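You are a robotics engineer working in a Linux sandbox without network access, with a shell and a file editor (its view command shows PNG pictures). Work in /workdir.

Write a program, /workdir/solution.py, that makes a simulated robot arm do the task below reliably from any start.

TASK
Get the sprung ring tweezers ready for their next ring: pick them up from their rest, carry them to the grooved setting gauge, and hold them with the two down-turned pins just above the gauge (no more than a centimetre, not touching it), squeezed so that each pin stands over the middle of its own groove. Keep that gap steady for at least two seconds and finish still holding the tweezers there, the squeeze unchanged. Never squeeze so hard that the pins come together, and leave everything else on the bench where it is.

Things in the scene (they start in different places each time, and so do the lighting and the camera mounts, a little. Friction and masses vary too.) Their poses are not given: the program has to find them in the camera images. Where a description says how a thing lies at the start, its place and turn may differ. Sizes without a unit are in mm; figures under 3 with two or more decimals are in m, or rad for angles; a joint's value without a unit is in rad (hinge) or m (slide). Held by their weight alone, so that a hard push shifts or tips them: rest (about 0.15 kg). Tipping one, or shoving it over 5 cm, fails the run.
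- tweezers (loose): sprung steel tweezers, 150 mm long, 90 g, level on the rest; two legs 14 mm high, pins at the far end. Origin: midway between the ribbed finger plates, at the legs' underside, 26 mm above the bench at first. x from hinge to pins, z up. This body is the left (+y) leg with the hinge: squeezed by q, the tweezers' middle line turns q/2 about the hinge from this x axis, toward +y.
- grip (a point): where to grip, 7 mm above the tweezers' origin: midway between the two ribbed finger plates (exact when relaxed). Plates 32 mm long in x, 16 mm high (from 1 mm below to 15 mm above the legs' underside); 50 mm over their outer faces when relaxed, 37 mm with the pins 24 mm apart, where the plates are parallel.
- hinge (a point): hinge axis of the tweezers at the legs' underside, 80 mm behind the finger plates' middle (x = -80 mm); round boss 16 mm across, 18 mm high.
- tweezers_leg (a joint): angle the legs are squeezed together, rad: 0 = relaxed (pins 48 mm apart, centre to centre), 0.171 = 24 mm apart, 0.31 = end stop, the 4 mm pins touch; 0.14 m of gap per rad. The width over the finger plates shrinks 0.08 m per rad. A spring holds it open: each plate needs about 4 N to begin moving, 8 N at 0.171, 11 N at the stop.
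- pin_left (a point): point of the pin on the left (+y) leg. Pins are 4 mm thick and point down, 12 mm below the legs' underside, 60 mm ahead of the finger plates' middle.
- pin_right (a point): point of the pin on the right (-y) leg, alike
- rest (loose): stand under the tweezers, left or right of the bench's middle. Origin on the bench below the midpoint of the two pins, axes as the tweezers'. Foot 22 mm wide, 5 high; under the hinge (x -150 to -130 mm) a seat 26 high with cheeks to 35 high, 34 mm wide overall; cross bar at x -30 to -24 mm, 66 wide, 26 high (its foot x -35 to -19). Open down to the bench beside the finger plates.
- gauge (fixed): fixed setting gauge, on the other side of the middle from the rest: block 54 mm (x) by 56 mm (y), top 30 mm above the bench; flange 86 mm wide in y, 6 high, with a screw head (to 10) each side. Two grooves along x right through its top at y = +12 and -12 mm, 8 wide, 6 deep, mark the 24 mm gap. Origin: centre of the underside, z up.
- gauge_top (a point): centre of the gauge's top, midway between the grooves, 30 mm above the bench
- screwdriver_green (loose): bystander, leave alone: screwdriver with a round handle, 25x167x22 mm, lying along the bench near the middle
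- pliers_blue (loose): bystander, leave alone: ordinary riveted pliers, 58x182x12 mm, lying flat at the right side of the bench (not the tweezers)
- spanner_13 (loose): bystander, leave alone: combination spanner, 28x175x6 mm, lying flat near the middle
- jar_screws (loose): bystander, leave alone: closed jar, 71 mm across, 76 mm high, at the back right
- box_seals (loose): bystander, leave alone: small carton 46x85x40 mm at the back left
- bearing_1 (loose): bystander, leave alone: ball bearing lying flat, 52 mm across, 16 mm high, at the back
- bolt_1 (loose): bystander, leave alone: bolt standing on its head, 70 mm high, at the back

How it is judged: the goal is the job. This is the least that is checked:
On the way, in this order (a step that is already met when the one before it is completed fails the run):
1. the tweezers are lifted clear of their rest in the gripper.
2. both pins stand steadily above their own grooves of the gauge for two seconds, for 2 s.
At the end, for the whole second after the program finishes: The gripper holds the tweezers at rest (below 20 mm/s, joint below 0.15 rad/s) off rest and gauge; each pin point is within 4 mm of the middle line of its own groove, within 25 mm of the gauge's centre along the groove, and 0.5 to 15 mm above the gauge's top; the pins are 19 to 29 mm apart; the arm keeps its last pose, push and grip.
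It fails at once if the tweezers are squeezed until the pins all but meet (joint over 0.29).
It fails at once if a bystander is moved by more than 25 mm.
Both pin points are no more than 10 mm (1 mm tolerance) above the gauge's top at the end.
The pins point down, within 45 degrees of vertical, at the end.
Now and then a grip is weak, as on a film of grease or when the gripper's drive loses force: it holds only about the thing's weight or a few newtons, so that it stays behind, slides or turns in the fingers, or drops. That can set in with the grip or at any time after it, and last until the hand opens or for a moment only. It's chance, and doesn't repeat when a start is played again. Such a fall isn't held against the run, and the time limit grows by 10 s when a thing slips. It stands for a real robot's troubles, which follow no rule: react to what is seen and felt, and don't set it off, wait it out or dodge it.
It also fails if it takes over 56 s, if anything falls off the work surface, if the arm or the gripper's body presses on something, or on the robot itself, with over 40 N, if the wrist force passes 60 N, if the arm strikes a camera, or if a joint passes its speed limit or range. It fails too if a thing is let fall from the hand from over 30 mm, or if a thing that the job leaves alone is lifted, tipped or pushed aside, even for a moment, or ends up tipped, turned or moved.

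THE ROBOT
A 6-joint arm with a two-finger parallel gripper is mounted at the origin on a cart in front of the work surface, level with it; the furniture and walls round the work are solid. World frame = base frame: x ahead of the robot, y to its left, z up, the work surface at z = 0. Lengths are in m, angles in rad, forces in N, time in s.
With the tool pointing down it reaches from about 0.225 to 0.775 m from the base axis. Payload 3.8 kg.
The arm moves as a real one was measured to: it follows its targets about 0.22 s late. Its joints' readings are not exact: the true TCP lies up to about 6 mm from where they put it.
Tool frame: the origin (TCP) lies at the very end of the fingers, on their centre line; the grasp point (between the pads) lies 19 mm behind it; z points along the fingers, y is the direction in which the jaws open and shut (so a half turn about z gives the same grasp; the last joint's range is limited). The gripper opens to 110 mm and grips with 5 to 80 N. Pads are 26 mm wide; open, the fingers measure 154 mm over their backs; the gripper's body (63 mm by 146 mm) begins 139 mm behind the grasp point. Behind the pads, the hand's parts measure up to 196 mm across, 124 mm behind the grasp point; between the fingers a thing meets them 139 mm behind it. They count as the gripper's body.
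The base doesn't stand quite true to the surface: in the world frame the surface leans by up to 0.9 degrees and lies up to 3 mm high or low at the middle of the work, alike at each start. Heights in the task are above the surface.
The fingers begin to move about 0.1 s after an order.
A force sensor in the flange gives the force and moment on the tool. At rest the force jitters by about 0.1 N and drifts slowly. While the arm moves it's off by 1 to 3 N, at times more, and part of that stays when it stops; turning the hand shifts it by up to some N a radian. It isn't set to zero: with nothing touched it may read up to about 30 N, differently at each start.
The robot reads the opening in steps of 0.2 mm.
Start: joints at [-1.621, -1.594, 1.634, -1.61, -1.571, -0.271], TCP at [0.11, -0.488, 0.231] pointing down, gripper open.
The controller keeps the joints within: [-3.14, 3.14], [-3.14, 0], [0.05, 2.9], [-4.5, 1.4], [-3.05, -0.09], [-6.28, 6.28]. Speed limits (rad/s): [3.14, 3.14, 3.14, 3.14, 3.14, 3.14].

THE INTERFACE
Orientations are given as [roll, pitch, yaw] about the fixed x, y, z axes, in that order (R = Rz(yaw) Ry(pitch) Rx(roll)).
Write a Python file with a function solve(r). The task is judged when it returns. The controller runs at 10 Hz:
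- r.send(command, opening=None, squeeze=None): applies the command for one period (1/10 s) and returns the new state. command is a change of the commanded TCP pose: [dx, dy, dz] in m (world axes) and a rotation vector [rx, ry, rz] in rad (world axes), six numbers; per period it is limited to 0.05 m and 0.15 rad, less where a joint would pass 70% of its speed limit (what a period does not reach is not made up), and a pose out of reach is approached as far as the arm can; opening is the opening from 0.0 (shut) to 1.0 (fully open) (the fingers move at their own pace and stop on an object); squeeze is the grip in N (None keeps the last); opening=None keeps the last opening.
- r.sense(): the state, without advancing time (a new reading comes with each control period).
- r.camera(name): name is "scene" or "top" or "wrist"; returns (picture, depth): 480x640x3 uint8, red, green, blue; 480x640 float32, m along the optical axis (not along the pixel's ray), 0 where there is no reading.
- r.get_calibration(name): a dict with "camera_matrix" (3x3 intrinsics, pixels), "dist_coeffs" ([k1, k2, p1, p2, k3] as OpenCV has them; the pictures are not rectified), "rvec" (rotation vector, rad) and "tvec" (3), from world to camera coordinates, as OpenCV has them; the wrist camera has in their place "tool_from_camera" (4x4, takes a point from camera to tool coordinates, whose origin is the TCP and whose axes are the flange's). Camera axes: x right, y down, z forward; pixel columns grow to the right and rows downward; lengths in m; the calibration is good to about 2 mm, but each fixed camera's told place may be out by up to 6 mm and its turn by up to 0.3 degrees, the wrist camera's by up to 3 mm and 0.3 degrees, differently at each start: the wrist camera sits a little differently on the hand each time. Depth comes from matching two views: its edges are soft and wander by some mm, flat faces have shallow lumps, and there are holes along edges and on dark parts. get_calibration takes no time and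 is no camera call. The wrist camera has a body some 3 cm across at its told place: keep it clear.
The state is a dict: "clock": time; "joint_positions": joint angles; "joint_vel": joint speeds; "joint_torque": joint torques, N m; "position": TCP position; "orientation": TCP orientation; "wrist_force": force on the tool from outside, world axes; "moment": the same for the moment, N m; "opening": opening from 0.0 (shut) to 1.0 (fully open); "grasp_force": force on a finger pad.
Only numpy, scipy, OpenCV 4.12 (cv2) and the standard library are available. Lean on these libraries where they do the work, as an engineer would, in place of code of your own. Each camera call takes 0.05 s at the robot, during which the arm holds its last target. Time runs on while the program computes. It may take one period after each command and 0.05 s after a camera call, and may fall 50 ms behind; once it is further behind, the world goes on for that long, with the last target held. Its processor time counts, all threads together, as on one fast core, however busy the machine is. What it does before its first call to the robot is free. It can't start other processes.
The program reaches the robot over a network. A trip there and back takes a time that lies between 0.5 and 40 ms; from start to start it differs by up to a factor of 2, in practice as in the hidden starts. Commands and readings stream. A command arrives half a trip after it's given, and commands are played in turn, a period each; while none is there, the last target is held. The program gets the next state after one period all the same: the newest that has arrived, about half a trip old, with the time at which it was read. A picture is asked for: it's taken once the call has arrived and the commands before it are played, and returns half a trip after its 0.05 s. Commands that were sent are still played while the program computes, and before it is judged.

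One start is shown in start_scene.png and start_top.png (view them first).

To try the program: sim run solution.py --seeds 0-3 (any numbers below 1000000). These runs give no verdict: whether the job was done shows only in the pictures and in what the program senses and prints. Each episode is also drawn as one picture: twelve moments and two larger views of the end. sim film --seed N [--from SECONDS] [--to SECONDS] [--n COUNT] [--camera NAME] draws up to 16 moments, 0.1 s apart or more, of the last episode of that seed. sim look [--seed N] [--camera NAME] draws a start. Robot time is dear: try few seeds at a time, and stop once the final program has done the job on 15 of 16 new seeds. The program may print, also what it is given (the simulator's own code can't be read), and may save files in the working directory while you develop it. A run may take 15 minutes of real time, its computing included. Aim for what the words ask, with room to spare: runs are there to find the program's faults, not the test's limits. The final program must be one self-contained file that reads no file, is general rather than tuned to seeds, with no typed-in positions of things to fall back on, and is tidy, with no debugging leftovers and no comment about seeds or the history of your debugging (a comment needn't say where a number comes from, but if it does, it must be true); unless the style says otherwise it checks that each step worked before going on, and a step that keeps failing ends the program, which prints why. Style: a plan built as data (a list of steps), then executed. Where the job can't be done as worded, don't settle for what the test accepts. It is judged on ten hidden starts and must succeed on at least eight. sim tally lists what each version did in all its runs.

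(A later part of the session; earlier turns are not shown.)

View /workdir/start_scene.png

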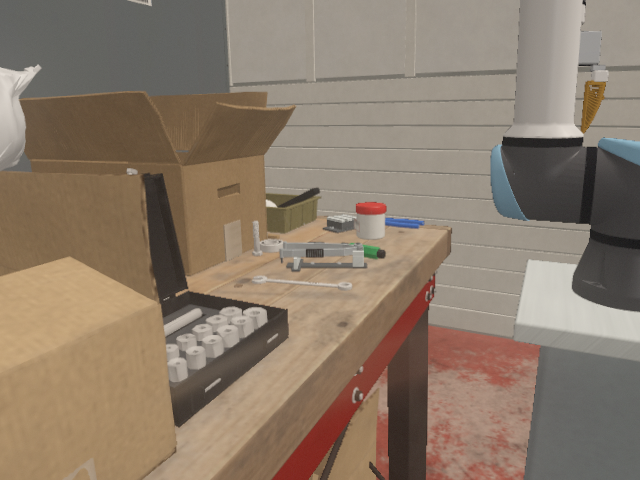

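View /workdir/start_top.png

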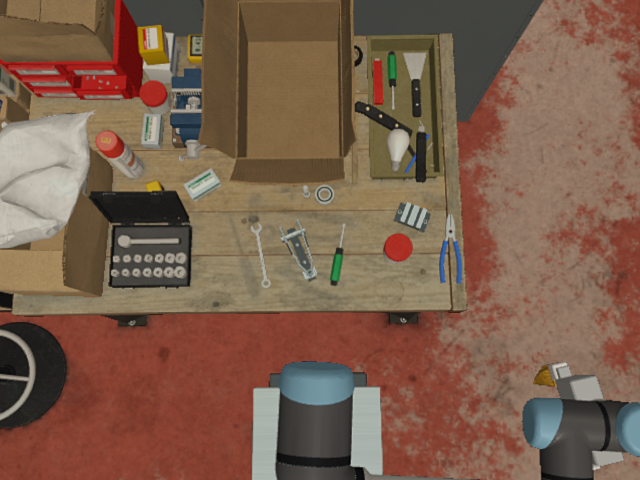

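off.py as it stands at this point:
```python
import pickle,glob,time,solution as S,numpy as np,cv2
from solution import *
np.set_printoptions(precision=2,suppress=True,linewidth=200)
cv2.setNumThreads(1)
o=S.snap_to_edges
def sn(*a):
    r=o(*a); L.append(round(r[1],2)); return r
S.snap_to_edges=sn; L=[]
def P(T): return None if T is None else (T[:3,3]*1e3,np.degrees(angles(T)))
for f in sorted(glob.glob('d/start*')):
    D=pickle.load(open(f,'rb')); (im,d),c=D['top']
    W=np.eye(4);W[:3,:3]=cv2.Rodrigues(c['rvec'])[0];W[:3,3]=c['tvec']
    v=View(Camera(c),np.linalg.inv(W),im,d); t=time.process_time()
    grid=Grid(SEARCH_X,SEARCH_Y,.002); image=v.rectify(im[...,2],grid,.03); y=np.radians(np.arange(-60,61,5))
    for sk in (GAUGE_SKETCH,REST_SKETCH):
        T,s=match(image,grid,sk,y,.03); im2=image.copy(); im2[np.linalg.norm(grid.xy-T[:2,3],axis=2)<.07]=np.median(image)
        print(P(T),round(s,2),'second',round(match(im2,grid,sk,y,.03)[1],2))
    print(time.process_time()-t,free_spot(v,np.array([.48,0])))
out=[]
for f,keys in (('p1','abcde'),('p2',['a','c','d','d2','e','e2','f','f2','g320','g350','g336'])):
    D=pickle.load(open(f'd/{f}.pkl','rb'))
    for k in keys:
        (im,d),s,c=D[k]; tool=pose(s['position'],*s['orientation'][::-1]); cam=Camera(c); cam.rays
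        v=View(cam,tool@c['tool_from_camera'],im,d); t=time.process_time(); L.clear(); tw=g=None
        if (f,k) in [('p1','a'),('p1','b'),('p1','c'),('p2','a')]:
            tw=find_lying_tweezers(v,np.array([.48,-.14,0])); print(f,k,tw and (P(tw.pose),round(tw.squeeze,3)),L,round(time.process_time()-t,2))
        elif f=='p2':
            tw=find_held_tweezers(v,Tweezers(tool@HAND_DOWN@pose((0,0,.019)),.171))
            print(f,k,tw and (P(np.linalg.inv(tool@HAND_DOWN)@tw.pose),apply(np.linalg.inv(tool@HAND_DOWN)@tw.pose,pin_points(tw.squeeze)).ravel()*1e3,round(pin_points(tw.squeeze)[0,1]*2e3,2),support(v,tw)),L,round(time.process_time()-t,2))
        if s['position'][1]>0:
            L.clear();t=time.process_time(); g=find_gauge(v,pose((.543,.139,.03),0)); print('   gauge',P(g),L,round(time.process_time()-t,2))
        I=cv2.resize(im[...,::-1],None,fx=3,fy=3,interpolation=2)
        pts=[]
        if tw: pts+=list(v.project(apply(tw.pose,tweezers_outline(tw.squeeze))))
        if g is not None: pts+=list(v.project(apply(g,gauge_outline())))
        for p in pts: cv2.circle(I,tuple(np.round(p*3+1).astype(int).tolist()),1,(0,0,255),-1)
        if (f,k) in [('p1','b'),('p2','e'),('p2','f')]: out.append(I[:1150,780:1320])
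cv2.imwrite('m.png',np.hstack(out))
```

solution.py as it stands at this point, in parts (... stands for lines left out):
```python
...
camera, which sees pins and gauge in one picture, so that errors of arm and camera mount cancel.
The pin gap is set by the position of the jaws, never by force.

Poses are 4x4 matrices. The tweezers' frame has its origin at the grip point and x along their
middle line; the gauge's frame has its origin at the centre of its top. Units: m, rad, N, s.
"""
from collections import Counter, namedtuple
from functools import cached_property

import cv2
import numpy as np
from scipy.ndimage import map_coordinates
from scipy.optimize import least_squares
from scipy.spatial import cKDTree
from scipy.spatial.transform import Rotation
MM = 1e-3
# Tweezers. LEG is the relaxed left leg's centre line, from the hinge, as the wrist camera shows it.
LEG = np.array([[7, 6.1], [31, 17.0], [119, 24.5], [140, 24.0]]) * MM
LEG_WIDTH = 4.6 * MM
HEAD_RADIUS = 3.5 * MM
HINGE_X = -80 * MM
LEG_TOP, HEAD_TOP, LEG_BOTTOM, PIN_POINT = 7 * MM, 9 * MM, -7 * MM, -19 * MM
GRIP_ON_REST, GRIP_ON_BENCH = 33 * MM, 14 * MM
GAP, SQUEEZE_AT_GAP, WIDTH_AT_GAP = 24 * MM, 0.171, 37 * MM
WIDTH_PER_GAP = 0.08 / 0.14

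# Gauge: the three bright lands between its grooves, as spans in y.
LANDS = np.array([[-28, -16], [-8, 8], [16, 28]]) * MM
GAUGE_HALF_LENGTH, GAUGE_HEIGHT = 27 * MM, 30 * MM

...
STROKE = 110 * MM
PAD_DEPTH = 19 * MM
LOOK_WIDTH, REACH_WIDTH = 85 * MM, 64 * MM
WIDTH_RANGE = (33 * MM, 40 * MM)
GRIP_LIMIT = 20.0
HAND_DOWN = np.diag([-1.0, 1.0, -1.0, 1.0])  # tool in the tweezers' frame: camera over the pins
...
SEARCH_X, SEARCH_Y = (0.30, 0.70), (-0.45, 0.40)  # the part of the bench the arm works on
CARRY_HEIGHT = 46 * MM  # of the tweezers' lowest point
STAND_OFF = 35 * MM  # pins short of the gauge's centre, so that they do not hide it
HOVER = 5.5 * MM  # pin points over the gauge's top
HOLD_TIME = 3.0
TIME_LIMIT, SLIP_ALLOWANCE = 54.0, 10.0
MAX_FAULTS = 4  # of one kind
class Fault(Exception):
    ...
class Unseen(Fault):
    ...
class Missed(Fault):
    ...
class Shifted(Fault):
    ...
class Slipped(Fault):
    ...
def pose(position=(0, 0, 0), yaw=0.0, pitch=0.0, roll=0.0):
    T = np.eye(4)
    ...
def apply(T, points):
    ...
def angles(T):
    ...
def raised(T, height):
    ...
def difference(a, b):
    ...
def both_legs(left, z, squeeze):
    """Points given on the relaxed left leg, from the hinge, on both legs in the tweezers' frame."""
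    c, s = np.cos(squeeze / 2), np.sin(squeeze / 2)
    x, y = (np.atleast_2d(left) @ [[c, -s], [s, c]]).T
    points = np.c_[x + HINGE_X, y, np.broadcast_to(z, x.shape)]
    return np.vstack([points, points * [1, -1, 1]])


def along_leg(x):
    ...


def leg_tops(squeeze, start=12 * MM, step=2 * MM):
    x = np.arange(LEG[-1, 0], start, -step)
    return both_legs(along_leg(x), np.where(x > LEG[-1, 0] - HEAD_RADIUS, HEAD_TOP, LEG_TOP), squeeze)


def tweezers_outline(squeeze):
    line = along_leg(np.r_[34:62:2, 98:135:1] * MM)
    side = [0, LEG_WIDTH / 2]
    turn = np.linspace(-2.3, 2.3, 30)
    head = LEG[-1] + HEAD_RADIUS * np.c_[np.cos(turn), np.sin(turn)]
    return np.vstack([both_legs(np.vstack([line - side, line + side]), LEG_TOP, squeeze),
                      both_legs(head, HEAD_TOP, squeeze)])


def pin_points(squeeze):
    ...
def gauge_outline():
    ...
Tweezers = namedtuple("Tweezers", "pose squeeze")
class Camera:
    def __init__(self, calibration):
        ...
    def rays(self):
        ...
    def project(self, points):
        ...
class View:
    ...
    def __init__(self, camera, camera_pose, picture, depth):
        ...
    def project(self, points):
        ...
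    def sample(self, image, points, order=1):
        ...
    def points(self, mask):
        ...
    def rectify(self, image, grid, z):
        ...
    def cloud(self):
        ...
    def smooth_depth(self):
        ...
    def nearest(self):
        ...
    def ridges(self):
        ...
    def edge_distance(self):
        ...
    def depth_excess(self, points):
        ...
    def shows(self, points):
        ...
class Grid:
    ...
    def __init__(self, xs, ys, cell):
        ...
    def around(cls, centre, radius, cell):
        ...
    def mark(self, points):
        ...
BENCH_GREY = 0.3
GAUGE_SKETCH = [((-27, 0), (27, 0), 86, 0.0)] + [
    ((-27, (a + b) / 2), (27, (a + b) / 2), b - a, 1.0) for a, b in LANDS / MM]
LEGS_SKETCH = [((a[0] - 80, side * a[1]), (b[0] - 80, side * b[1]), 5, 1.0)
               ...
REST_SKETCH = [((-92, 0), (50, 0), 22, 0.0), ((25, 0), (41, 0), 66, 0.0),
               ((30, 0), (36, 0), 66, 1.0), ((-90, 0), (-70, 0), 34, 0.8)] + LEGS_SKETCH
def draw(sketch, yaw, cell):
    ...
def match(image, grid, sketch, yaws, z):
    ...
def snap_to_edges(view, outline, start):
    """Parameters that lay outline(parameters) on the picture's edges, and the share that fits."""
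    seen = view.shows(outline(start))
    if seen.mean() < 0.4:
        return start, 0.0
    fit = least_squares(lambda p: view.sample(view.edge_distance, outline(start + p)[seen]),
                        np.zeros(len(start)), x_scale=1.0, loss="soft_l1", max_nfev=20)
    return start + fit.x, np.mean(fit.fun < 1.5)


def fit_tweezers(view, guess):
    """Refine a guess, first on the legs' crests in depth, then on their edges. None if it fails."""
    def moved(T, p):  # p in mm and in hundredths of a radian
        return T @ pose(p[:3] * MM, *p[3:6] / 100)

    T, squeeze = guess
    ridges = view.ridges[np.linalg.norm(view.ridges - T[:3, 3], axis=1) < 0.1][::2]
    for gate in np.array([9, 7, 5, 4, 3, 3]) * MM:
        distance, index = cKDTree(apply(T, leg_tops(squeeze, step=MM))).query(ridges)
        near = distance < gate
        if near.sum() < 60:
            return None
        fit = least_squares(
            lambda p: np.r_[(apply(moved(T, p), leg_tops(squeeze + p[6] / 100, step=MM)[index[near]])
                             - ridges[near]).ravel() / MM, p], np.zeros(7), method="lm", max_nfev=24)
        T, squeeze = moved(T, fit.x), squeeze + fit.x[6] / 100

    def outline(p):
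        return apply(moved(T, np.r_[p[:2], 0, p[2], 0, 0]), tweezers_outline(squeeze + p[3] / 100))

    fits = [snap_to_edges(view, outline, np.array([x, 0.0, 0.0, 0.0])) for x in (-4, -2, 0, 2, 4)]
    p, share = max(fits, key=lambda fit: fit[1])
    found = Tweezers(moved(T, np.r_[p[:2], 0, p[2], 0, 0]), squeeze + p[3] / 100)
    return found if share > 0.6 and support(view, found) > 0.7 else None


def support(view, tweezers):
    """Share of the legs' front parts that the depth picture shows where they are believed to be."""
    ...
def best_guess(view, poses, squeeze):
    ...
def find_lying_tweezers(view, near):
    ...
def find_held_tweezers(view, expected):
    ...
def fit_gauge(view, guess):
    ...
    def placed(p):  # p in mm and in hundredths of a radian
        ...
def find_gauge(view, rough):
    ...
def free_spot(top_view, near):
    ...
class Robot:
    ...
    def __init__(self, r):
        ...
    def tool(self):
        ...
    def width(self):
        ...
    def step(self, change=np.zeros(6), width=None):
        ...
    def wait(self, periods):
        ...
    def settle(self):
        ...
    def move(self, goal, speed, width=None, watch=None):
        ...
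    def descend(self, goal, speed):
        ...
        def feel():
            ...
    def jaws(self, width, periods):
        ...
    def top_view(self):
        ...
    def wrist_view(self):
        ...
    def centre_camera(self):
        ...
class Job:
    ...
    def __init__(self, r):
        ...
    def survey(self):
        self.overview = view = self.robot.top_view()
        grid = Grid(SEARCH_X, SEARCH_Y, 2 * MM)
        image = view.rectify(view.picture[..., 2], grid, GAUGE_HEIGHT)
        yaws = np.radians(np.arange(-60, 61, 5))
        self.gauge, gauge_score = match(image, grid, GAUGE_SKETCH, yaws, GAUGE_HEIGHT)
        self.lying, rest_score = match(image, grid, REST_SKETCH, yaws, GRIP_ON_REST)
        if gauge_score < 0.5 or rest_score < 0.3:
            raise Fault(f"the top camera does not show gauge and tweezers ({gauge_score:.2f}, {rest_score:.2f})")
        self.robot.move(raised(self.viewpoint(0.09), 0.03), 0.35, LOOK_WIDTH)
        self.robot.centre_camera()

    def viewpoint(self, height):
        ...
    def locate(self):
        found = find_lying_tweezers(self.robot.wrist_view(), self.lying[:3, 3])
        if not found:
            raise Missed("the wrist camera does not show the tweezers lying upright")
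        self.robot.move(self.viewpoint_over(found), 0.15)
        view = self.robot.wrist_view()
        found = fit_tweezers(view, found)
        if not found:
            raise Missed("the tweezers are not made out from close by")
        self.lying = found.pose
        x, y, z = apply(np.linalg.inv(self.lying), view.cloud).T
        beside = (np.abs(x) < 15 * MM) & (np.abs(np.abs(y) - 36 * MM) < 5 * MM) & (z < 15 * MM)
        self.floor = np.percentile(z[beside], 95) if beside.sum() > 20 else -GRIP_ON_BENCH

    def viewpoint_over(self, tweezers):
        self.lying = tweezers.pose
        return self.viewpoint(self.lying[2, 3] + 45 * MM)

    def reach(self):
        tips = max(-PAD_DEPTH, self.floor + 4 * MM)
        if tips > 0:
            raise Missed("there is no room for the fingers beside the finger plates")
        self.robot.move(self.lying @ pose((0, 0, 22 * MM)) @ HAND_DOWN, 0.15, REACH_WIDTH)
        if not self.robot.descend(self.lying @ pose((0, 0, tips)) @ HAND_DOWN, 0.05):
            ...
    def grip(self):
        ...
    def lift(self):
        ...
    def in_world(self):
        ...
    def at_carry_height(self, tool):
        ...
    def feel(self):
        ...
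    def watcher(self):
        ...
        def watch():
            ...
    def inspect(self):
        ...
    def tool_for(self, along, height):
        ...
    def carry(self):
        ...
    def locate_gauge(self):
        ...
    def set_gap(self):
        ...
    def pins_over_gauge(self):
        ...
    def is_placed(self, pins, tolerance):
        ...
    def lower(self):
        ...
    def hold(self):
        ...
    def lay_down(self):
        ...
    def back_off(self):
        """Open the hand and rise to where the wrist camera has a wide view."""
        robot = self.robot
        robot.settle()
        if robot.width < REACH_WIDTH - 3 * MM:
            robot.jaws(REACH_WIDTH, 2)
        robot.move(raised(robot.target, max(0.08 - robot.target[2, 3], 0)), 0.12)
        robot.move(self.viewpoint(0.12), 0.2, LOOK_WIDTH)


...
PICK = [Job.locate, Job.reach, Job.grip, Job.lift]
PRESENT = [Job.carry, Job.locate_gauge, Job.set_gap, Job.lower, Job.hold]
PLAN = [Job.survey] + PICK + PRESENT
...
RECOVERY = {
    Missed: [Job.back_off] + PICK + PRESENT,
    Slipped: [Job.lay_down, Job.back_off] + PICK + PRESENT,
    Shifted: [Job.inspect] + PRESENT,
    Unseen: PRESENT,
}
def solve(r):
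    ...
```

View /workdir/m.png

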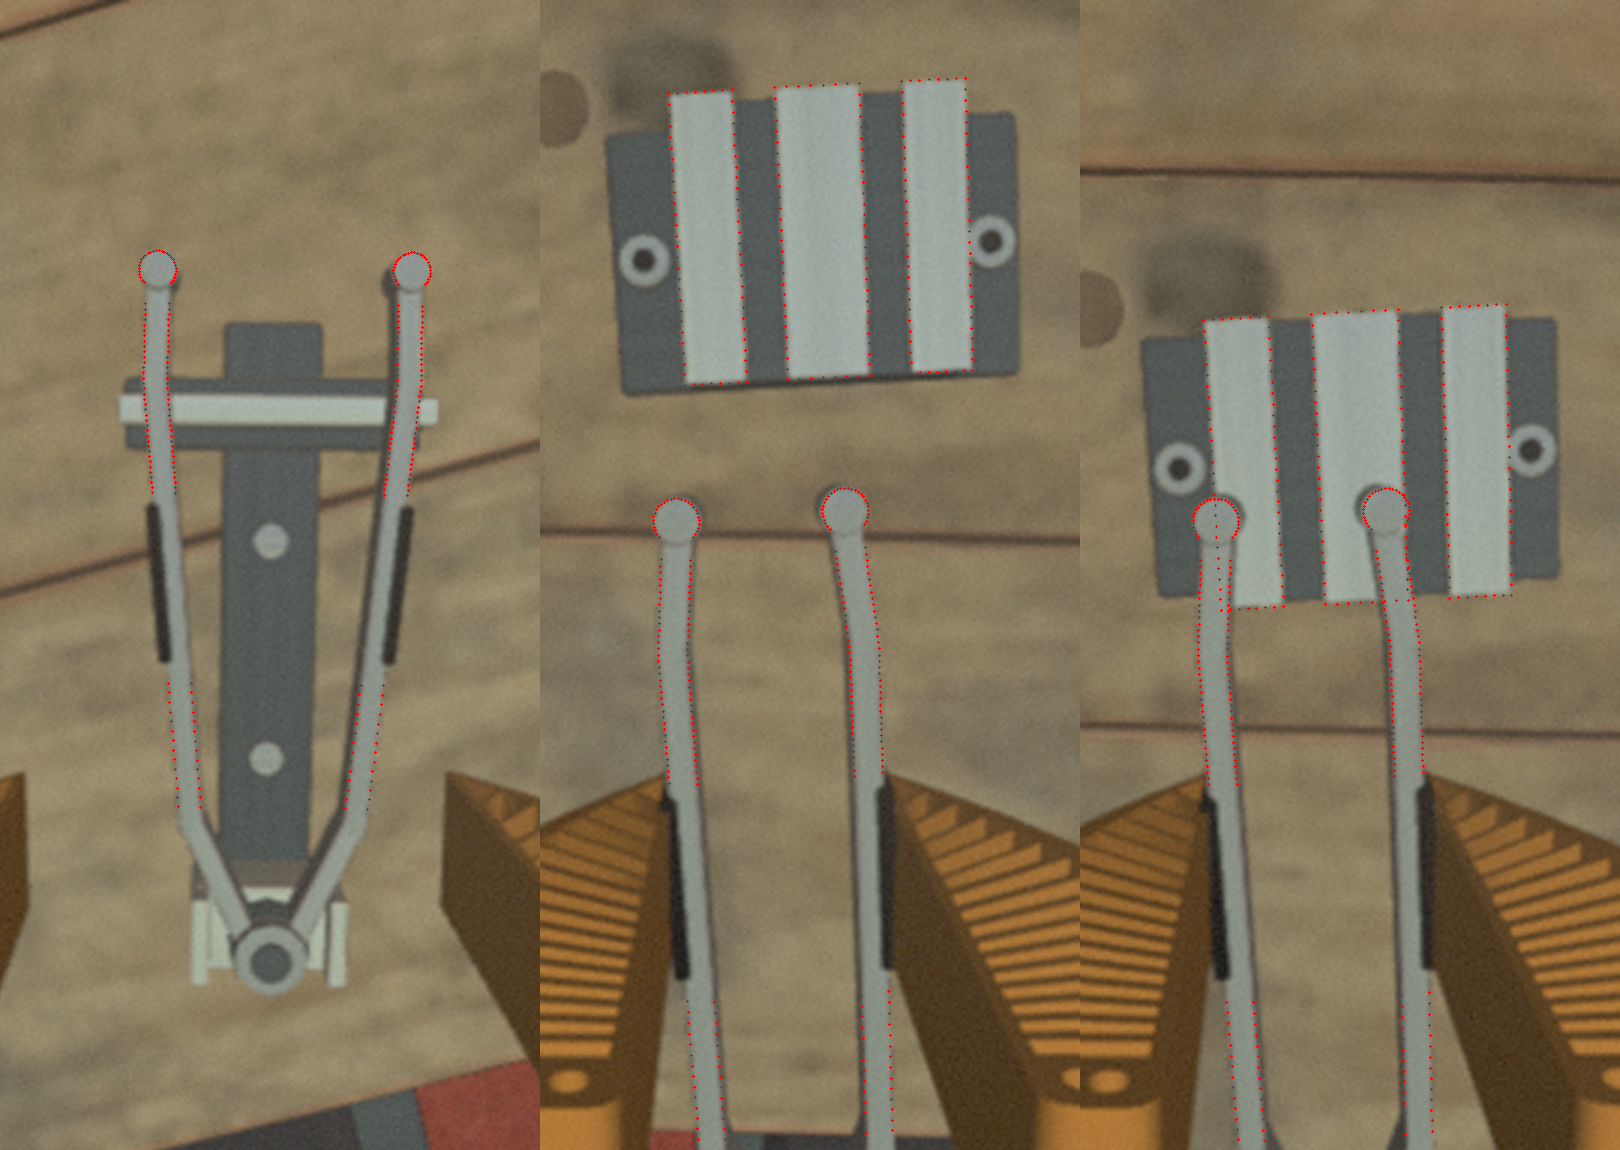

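```bash
cd /workdir; OMP_NUM_THREADS=1 python3 -m cProfile -s cumtime off.py | grep -A45 "function calls" | cut -c1-150
```

```text
         3733049 function calls (3714592 primitive calls) in 19.096 seconds

   Ordered by: cumulative time

   ncalls  tottime  percall  cumtime  percall filename:lineno(function)
    527/1    0.014    0.000   19.099   19.099 {built-in method builtins.exec}
        1    0.093    0.093   19.099   19.099 off.py:1(<module>)
      163    0.007    0.000    9.763    0.060 _util.py:684(inner)
      163    0.026    0.000    9.755    0.060 least_squares.py:266(least_squares)
       14    0.095    0.007    9.725    0.695 solution.py:290(fit_tweezers)
       10    0.099    0.010    9.179    0.918 solution.py:340(find_held_tweezers)
       79    0.001    0.000    7.991    0.101 off.py:6(sn)
       79    0.004    0.000    7.988    0.101 solution.py:280(snap_to_edges)
     7760    0.039    0.000    7.383    0.001 _differentiable_functions.py:413(__call__)
     7760    0.021    0.000    7.324    0.001 least_squares.py:262(__call__)
       79    0.002    0.000    7.074    0.090 trf.py:113(trf)
       79    0.105    0.001    7.070    0.089 trf.py:415(trf_no_bounds)
     1313    0.105    0.000    6.280    0.005 _numdiff.py:278(approx_derivative)
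     5334    0.140    0.000    5.898    0.001 solution.py:285(<lambda>)
     1313    0.136    0.000    5.837    0.004 _numdiff.py:663(_dense_difference)
     6084    0.060    0.000    5.633    0.001 _numdiff.py:871(__call__)
     1397    0.010    0.000    5.632    0.004 _differentiable_functions.py:739(jac)
     1397    0.017    0.000    5.572    0.004 _differentiable_functions.py:702(_update_jac)
     1150    0.035    0.000    5.546    0.005 _differentiable_functions.py:438(__call__)
     5042    0.059    0.000    4.243    0.001 solution.py:307(outline)
       72    0.010    0.000    3.799    0.053 __init__.py:1(<module>)
        4    0.030    0.008    3.572    0.893 solution.py:329(find_lying_tweezers)
     5056    0.318    0.000    3.089    0.001 solution.py:118(tweezers_outline)
       29    0.028    0.001    2.600    0.090 solution.py:267(match)
    12690    0.700    0.000    2.056    0.000 solution.py:101(both_legs)
    29399    1.483    0.000    2.045    0.000 solution.py:76(pose)
     3155    0.011    0.000    1.979    0.001 _differentiable_functions.py:696(_update_fun)
    38278    1.355    0.000    1.882    0.000 _index_tricks_impl.py:344(__getitem__)
    95/71    0.003    0.000    1.787    0.025 functools.py:1009(__get__)
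     1842    0.009    0.000    1.738    0.001 _differentiable_functions.py:732(fun)
      787    1.461    0.002    1.461    0.002 {matchTemplate}
    648/3    0.009    0.000    1.439    0.480 <frozen importlib._bootstrap>:1349(_find_and_load)
    646/3    0.006    0.000    1.439    0.480 <frozen importlib._bootstrap>:1304(_find_and_load_unlocked)
    619/3    0.005    0.000    1.438    0.479 <frozen importlib._bootstrap>:911(_load_unlocked)
    506/3    0.003    0.000    1.437    0.479 <frozen importlib._bootstrap_external>:1017(exec_module)
   1527/7    0.006    0.000    1.435    0.205 <frozen importlib._bootstrap>:480(_call_with_frames_removed)
     2426    0.242    0.000    1.405    0.001 solution.py:303(<lambda>)
        1    0.001    0.001    1.395    1.395 solution.py:1(<module>)
       84    0.006    0.000    1.356    0.016 least_squares.py:46(call_minpack)
     5447    0.052    0.000    1.320    0.000 solution.py:172(sample)
       20    0.005    0.000    1.303    0.065 solution.py:149(rays)
```

```bash
cd /workdir; python3 - <<'E'
s=open('solution.py').read()
def rep(a,b):
    global s
    assert s.count(a)==1,a
    s=s.replace(a,b)
rep('''    fit = least_squares(lambda p: view.sample(view.edge_distance, outline(start + p)[seen]),
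                        np.zeros(len(start)), x_scale=1.0, loss="soft_l1", max_nfev=20)
    return start + fit.x, np.mean(fit.fun < 1.5)
''','''
    def misfit(change):
        return view.sample(view.edge_distance, outline(start + change)[seen])

    def refine(change):
        return least_squares(misfit, change, loss="soft_l1", ftol=3e-3, max_nfev=10)

    # Few edges fix the first parameter, the place along the thing, so that one is also scanned.
    change = refine(np.zeros(len(start))).x
    scan = change + np.outer(np.arange(-5, 5.1, 0.5), np.eye(len(start))[0])
    fit = refine(min(scan, key=lambda c: np.minimum(misfit(c), 3).sum()))
    return start + fit.x, np.mean(fit.fun < 1.5)
''')
rep('''    fits = [snap_to_edges(view, outline, np.array([x, 0.0, 0.0, 0.0])) for x in (-4, -2, 0, 2, 4)]
    p, share = max(fits, key=lambda fit: fit[1])
''','''    p, share = snap_to_edges(view, outline, np.zeros(4))
''')
rep('''method="lm", max_nfev=24)
        T, squeeze = moved(T, fit.x), squeeze + fit.x[6] / 100
''','''method="lm", ftol=1e-2)
        T, squeeze = moved(T, fit.x), squeeze + fit.x[6] / 100
''')
rep('''def tweezers_outline(squeeze):
    line''','''@cache
def leg_outline():
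    """Edges of the left leg's top face, clear of the finger plate, and of its pin's head."""
    line''')
rep('''    return np.vstack([both_legs(np.vstack([line - side, line + side]), LEG_TOP, squeeze),
                      both_legs(head, HEAD_TOP, squeeze)])
''','''    return np.vstack([line - side, line + side, head]), np.repeat([LEG_TOP, HEAD_TOP], [2 * len(line), len(head)])
''')
rep("tweezers_outline(squeeze + p[3] / 100))","both_legs(*leg_outline(), squeeze + p[3] / 100))")
rep("import cached_property","import cache, cached_property")
rep('''    points = np.c_[x + HINGE_X, y, np.broadcast_to(z, x.shape)]''','''    points = np.column_stack([x + HINGE_X, y, np.broadcast_to(z, x.shape)])''')
rep('''        self.robot.move(self.viewpoint_over(found), 0.15)
''','''        self.lying = found.pose
        self.robot.move(self.viewpoint(self.lying[2, 3] + 45 * MM), 0.15)
''')
rep('''    def viewpoint_over(self, tweezers):
        self.lying = tweezers.pose
        return self.viewpoint(self.lying[2, 3] + 45 * MM)

''','')
rep("raised(self.viewpoint(0.09), 0.03)","self.viewpoint(0.12)")
rep("WIDTH_AT_GAP = 24 * MM, 0.171, 37 * MM","WIDTH_AT_GAP = 24 * MM, 0.171, 36.3 * MM  # the pads give a little")
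open('solution.py','w').write(s)
E
sed -i 's/tweezers_outline(tw.squeeze)/both_legs(*leg_outline(),tw.squeeze)/' off.py; OMP_NUM_THREADS=1 python3 off.py | sed 's/np.float64//g;s/array//g' | tail -26
cat > mk.py <<'E'
# builds dev.py = solution.py + logging hooks (+ optional extra hook file)
import sys
s=open('solution.py').read()+'''
import time,pickle
np.set_printoptions(precision=1,suppress=True,linewidth=200)
_solve=solve; HOOK={}; SH=[]
_sn=snap_to_edges
def snap_to_edges(*a):
    o=_sn(*a); SH.append(o[1]); return o
def _wrap(f):
    def g(job):
        global JOB; JOB=job; SH.clear()
        if f.__name__ in HOOK: HOOK.pop(f.__name__)(job)
        try: return f(job)
        except Fault:
            pickle.dump((LAST,job.held,job.lying,job.gauge,job.robot.state),open('d/fault_%d.pkl'%(time.time()*1e3),'wb')); raise
        finally:
            P=lambda T:np.r_[T[:3,3]*1e3,np.degrees(angles(T))]
            n=f.__name__; x=''
            if n=='survey': x=f'{P(job.lying)} {P(job.gauge)} mount {job.robot.mount[1,3]*1e3:.1f}'
            if n=='locate': x=f'{P(job.lying)} floor {job.floor}'
            if n in('lift','set_gap','inspect'): x=f'{P(HAND_DOWN@job.held.pose)} gap {pin_points(job.held.squeeze)[0,1]*2e3:.1f} w {job.robot.width*1e3:.1f} F {job.robot.state["grasp_force"]:.1f}'
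            if n=='locate_gauge': x=f'{P(job.gauge)} back {job.set_back*1e3:.1f}'
            if x or VERB: print(f'{job.robot.state["clock"]:.1f}',n,x,'minfit %.2f'%min(SH) if SH else '')
    g.__name__=f.__name__; return g
VERB=False
PLAN=[_wrap(f) for f in PLAN]; RECOVERY={k:[_wrap(f) for f in v] for k,v in RECOVERY.items()}
_wv=Robot.wrist_view
def wv(self):
    global LAST; v=_wv(self); LAST=(v.camera.calibration,v.pose,v.picture,v.depth); return v
Robot.wrist_view=wv
'''
if len(sys.argv)>1: s+=open(sys.argv[1]).read()
open('dev.py','w').write(s)
E
python3 mk.py; sim run dev.py --seeds 0-2
```

```text
(([546., 142.,  30.]), ([0., 0., 5.])) 0.88 second 0.48
(([ 476., -144.,   30.]), ([  0.,   0., -15.])) 0.72 second 0.4
0.30407187999999996 [0.47 0.23]
p1 a ((([ 480.1 , -152.22,   36.37]), ([ -1.53,  -0.29, -15.89])), (-0.004)) [(1.0)] 0.39
p1 b ((([ 480.21, -151.78,   36.78]), ([ -1.17,  -0.43, -15.88])), (-0.002)) [(1.0)] 0.42
p1 c ((([ 480.67, -151.74,   36.96]), ([ -0.87,  -0.39, -15.91])), (-0.002)) [(1.0)] 0.41
   gauge (([551.27, 134.82,  33.08]), ([0.  , 0.  , 4.21])) [(0.99)] 0.1
   gauge (([551.37, 135.1 ,  32.99]), ([0.  , 0.  , 4.07])) [(1.0)] 0.11
p2 a ((([ 480.4 , -151.89,   36.75]), ([ -0.98,  -0.53, -15.8 ])), (-0.002)) [(1.0)] 0.4
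p2 c ((([-1.94,  3.1 , 20.13]), ([-0.89, -0.49,  3.76])), ([58.71, 19.76,  1.46, 60.4 , -6.07,  1.86]), (25.88), (1.0)) [(1.0)] 0.36
p2 d ((([-1.95,  3.08, 20.02]), ([-1.51, -1.  ,  3.61])), ([58.92, 19.38,  1.76, 60.54, -6.45,  2.44]), (25.89), (1.0)) [(1.0)] 0.34
p2 d2 ((([-1.96,  3.09, 20.05]), ([-1.4 , -0.95,  3.61])), ([58.89, 19.44,  1.76, 60.52, -6.4 ,  2.39]), (25.9), (1.0)) [(1.0)] 0.38
p2 e ((([-1.85,  3.05, 19.98]), ([-1.48, -1.11,  3.62])), ([59.06, 19.34,  1.85, 60.68, -6.43,  2.52]), (25.82), (1.0)) [(1.0)] 0.35
   gauge (([551.2 , 135.08,  33.11]), ([0.  , 0.  , 4.25])) [(0.99)] 0.09
p2 e2 ((([-1.91,  3.07, 20.07]), ([-1.37, -1.08,  3.6 ])), ([58.99, 19.38,  1.93, 60.6 , -6.38,  2.55]), (25.82), (1.0)) [(1.0)] 0.36
   gauge (([551.26, 135.05,  33.13]), ([0.  , 0.  , 4.24])) [(0.99)] 0.08
p2 f ((([-1.87,  3.09, 20.08]), ([-1.36, -1.04,  3.54])), ([59.02, 19.42,  1.89, 60.61, -6.52,  2.51]), (25.99), (1.0)) [(1.0)] 0.4
   gauge (([551.29, 135.01,  33.07]), ([0.  , 0.  , 4.21])) [(0.98)] 0.08
p2 f2 ((([-1.99,  3.07, 20.05]), ([-1.37, -1.03,  3.55])), ([58.89, 19.42,  1.85, 60.49, -6.52,  2.48]), (25.99), (1.0)) [(1.0)] 0.4
   gauge (([551.3 , 134.98,  33.14]), ([0.  , 0.  , 4.14])) [(0.98)] 0.08
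p2 g320 ((([-2.2 ,  3.14, 20.06]), ([-1.41, -1.03,  3.68])), ([58.87, 18.16,  1.89, 60.34, -4.87,  2.46]), (23.08), (1.0)) [(0.99)] 0.4
   gauge (([551.27, 135.03,  33.14]), ([0. , 0. , 4.2])) [(0.98)] 0.08
p2 g350 ((([-1.56,  3.05, 20.07]), ([-1.22, -1.17,  3.57])), ([59.15, 20.79,  2.02, 60.92, -7.82,  2.63]), (28.67), (1.0)) [(1.0)] 0.39
   gauge (([551.3 , 135.01,  33.03]), ([0.  , 0.  , 4.12])) [(0.99)] 0.08
p2 g336 ((([-1.83,  3.08, 20.07]), ([-1.42, -1.17,  3.52])), ([59.11, 19.38,  2.01, 60.69, -6.55,  2.65]), (25.99), (1.0)) [(1.0)] 0.39
   gauge (([551.23, 135.01,  33.1 ]), ([0.  , 0.  , 4.16])) [(0.97)] 0.08
seed 0: ran (21.08 s, 0.15 s of it while the program computed)
  peaks (forces smoothed over 0.04 s; joint_speed as a share of its limit): {'wrist_N': 1.23, 'joint_speed': 0.31}
  printed:
    3.8 survey [510. 118.  33.   0.   0. -20.] [ 576. -166.   30.    0.    0.   10.] mount 11.6 
    5.0 locate [506.  115.8  35.2  -0.7  -0.9 -22.1] floor -0.029863508439145696 minfit 1.00
    9.9 lift [-2.   0.1 18.9  0.2 -0.3  0. ] gap 25.3 w 36.4 F 7.8 minfit 1.00
    13.6 locate_gauge [ 573.2 -167.5   34.5    0.     0.    10.6] back 0.0 minfit 1.00
    14.3 set_gap [-2.1  0.2 18.9  0.2 -0.2  0. ] gap 24.0 w 35.7 F 8.1 minfit 1.00
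    pin points in the gauge's frame, mm: [[0.1, 12.3, 5.6], [0.0, -12.0, 5.4]]
    done after 19.8 s
seed 1: ran (20.19 s, 0.17 s of it while the program computed)
  peaks (forces smoothed over 0.04 s; joint_speed as a share of its limit): {'wrist_N': 1.27, 'joint_speed': 0.25}
  printed:
    2.8 survey [ 476. -144.   33.    0.    0.  -15.] [546. 142.  30.   0.   0.   5.] mount 8.6 
    4.0 locate [ 479.2 -155.2   36.6   -0.9   -0.4  -15.9] floor -0.030523635338846722 minfit 1.00
    9.0 lift [-1.5 -0.1 19.  -0.1 -0.4 -0.2] gap 25.3 w 36.4 F 7.8 minfit 1.00
    12.5 locate_gauge [550.9 131.6  33.    0.    0.    4.1] back 0.0 minfit 1.00
    13.2 set_gap [-1.6 -0.2 19.1 -0.3 -0.4 -0.2] gap 24.0 w 35.7 F 8.1 minfit 1.00
    pin points in the gauge's frame, mm: [[-0.1, 12.2, 5.4], [-0.1, -12.2, 5.4]]
    done after 18.9 s
seed 2: ran (21.17 s, 0.2 s of it while the program computed)
  peaks (forces smoothed over 0.04 s; joint_speed as a share of its limit): {'wrist_N': 1.27, 'joint_speed': 0.36}
  printed:
    4.0 survey [466. 208.  33.   0.   0. -20.] [546. -88.  30.   0.   0. -20.] mount 11.4 
    5.2 locate [460.6 203.6  32.8  -0.8  -0.9 -18.8] floor -0.030056017379937797 minfit 1.00
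    10.2 lift [-2.2  0.1 18.9 -0.2 -0.4 -0.1] gap 25.4 w 36.4 F 7.9 minfit 1.00
    13.6 locate_gauge [541.  -92.8  32.9   0.    0.  -20.4] back 0.0 minfit 0.99
    14.3 set_gap [-2.2  0.1 18.9 -0.1 -0.4  0. ] gap 23.9 w 35.7 F 8.1 minfit 1.00
    pin points in the gauge's frame, mm: [[0.2, 11.9, 5.3], [0.1, -12.3, 5.5]]
    done after 19.9 s
seed 0 drawn, picture: /workdir/pics/film_9_0.png
seed 1 drawn, picture: /workdir/pics/film_9_1.png
seed 2 drawn, picture: /workdir/pics/film_9_2.png
3 run
```

View /workdir/pics/film_9_0.png

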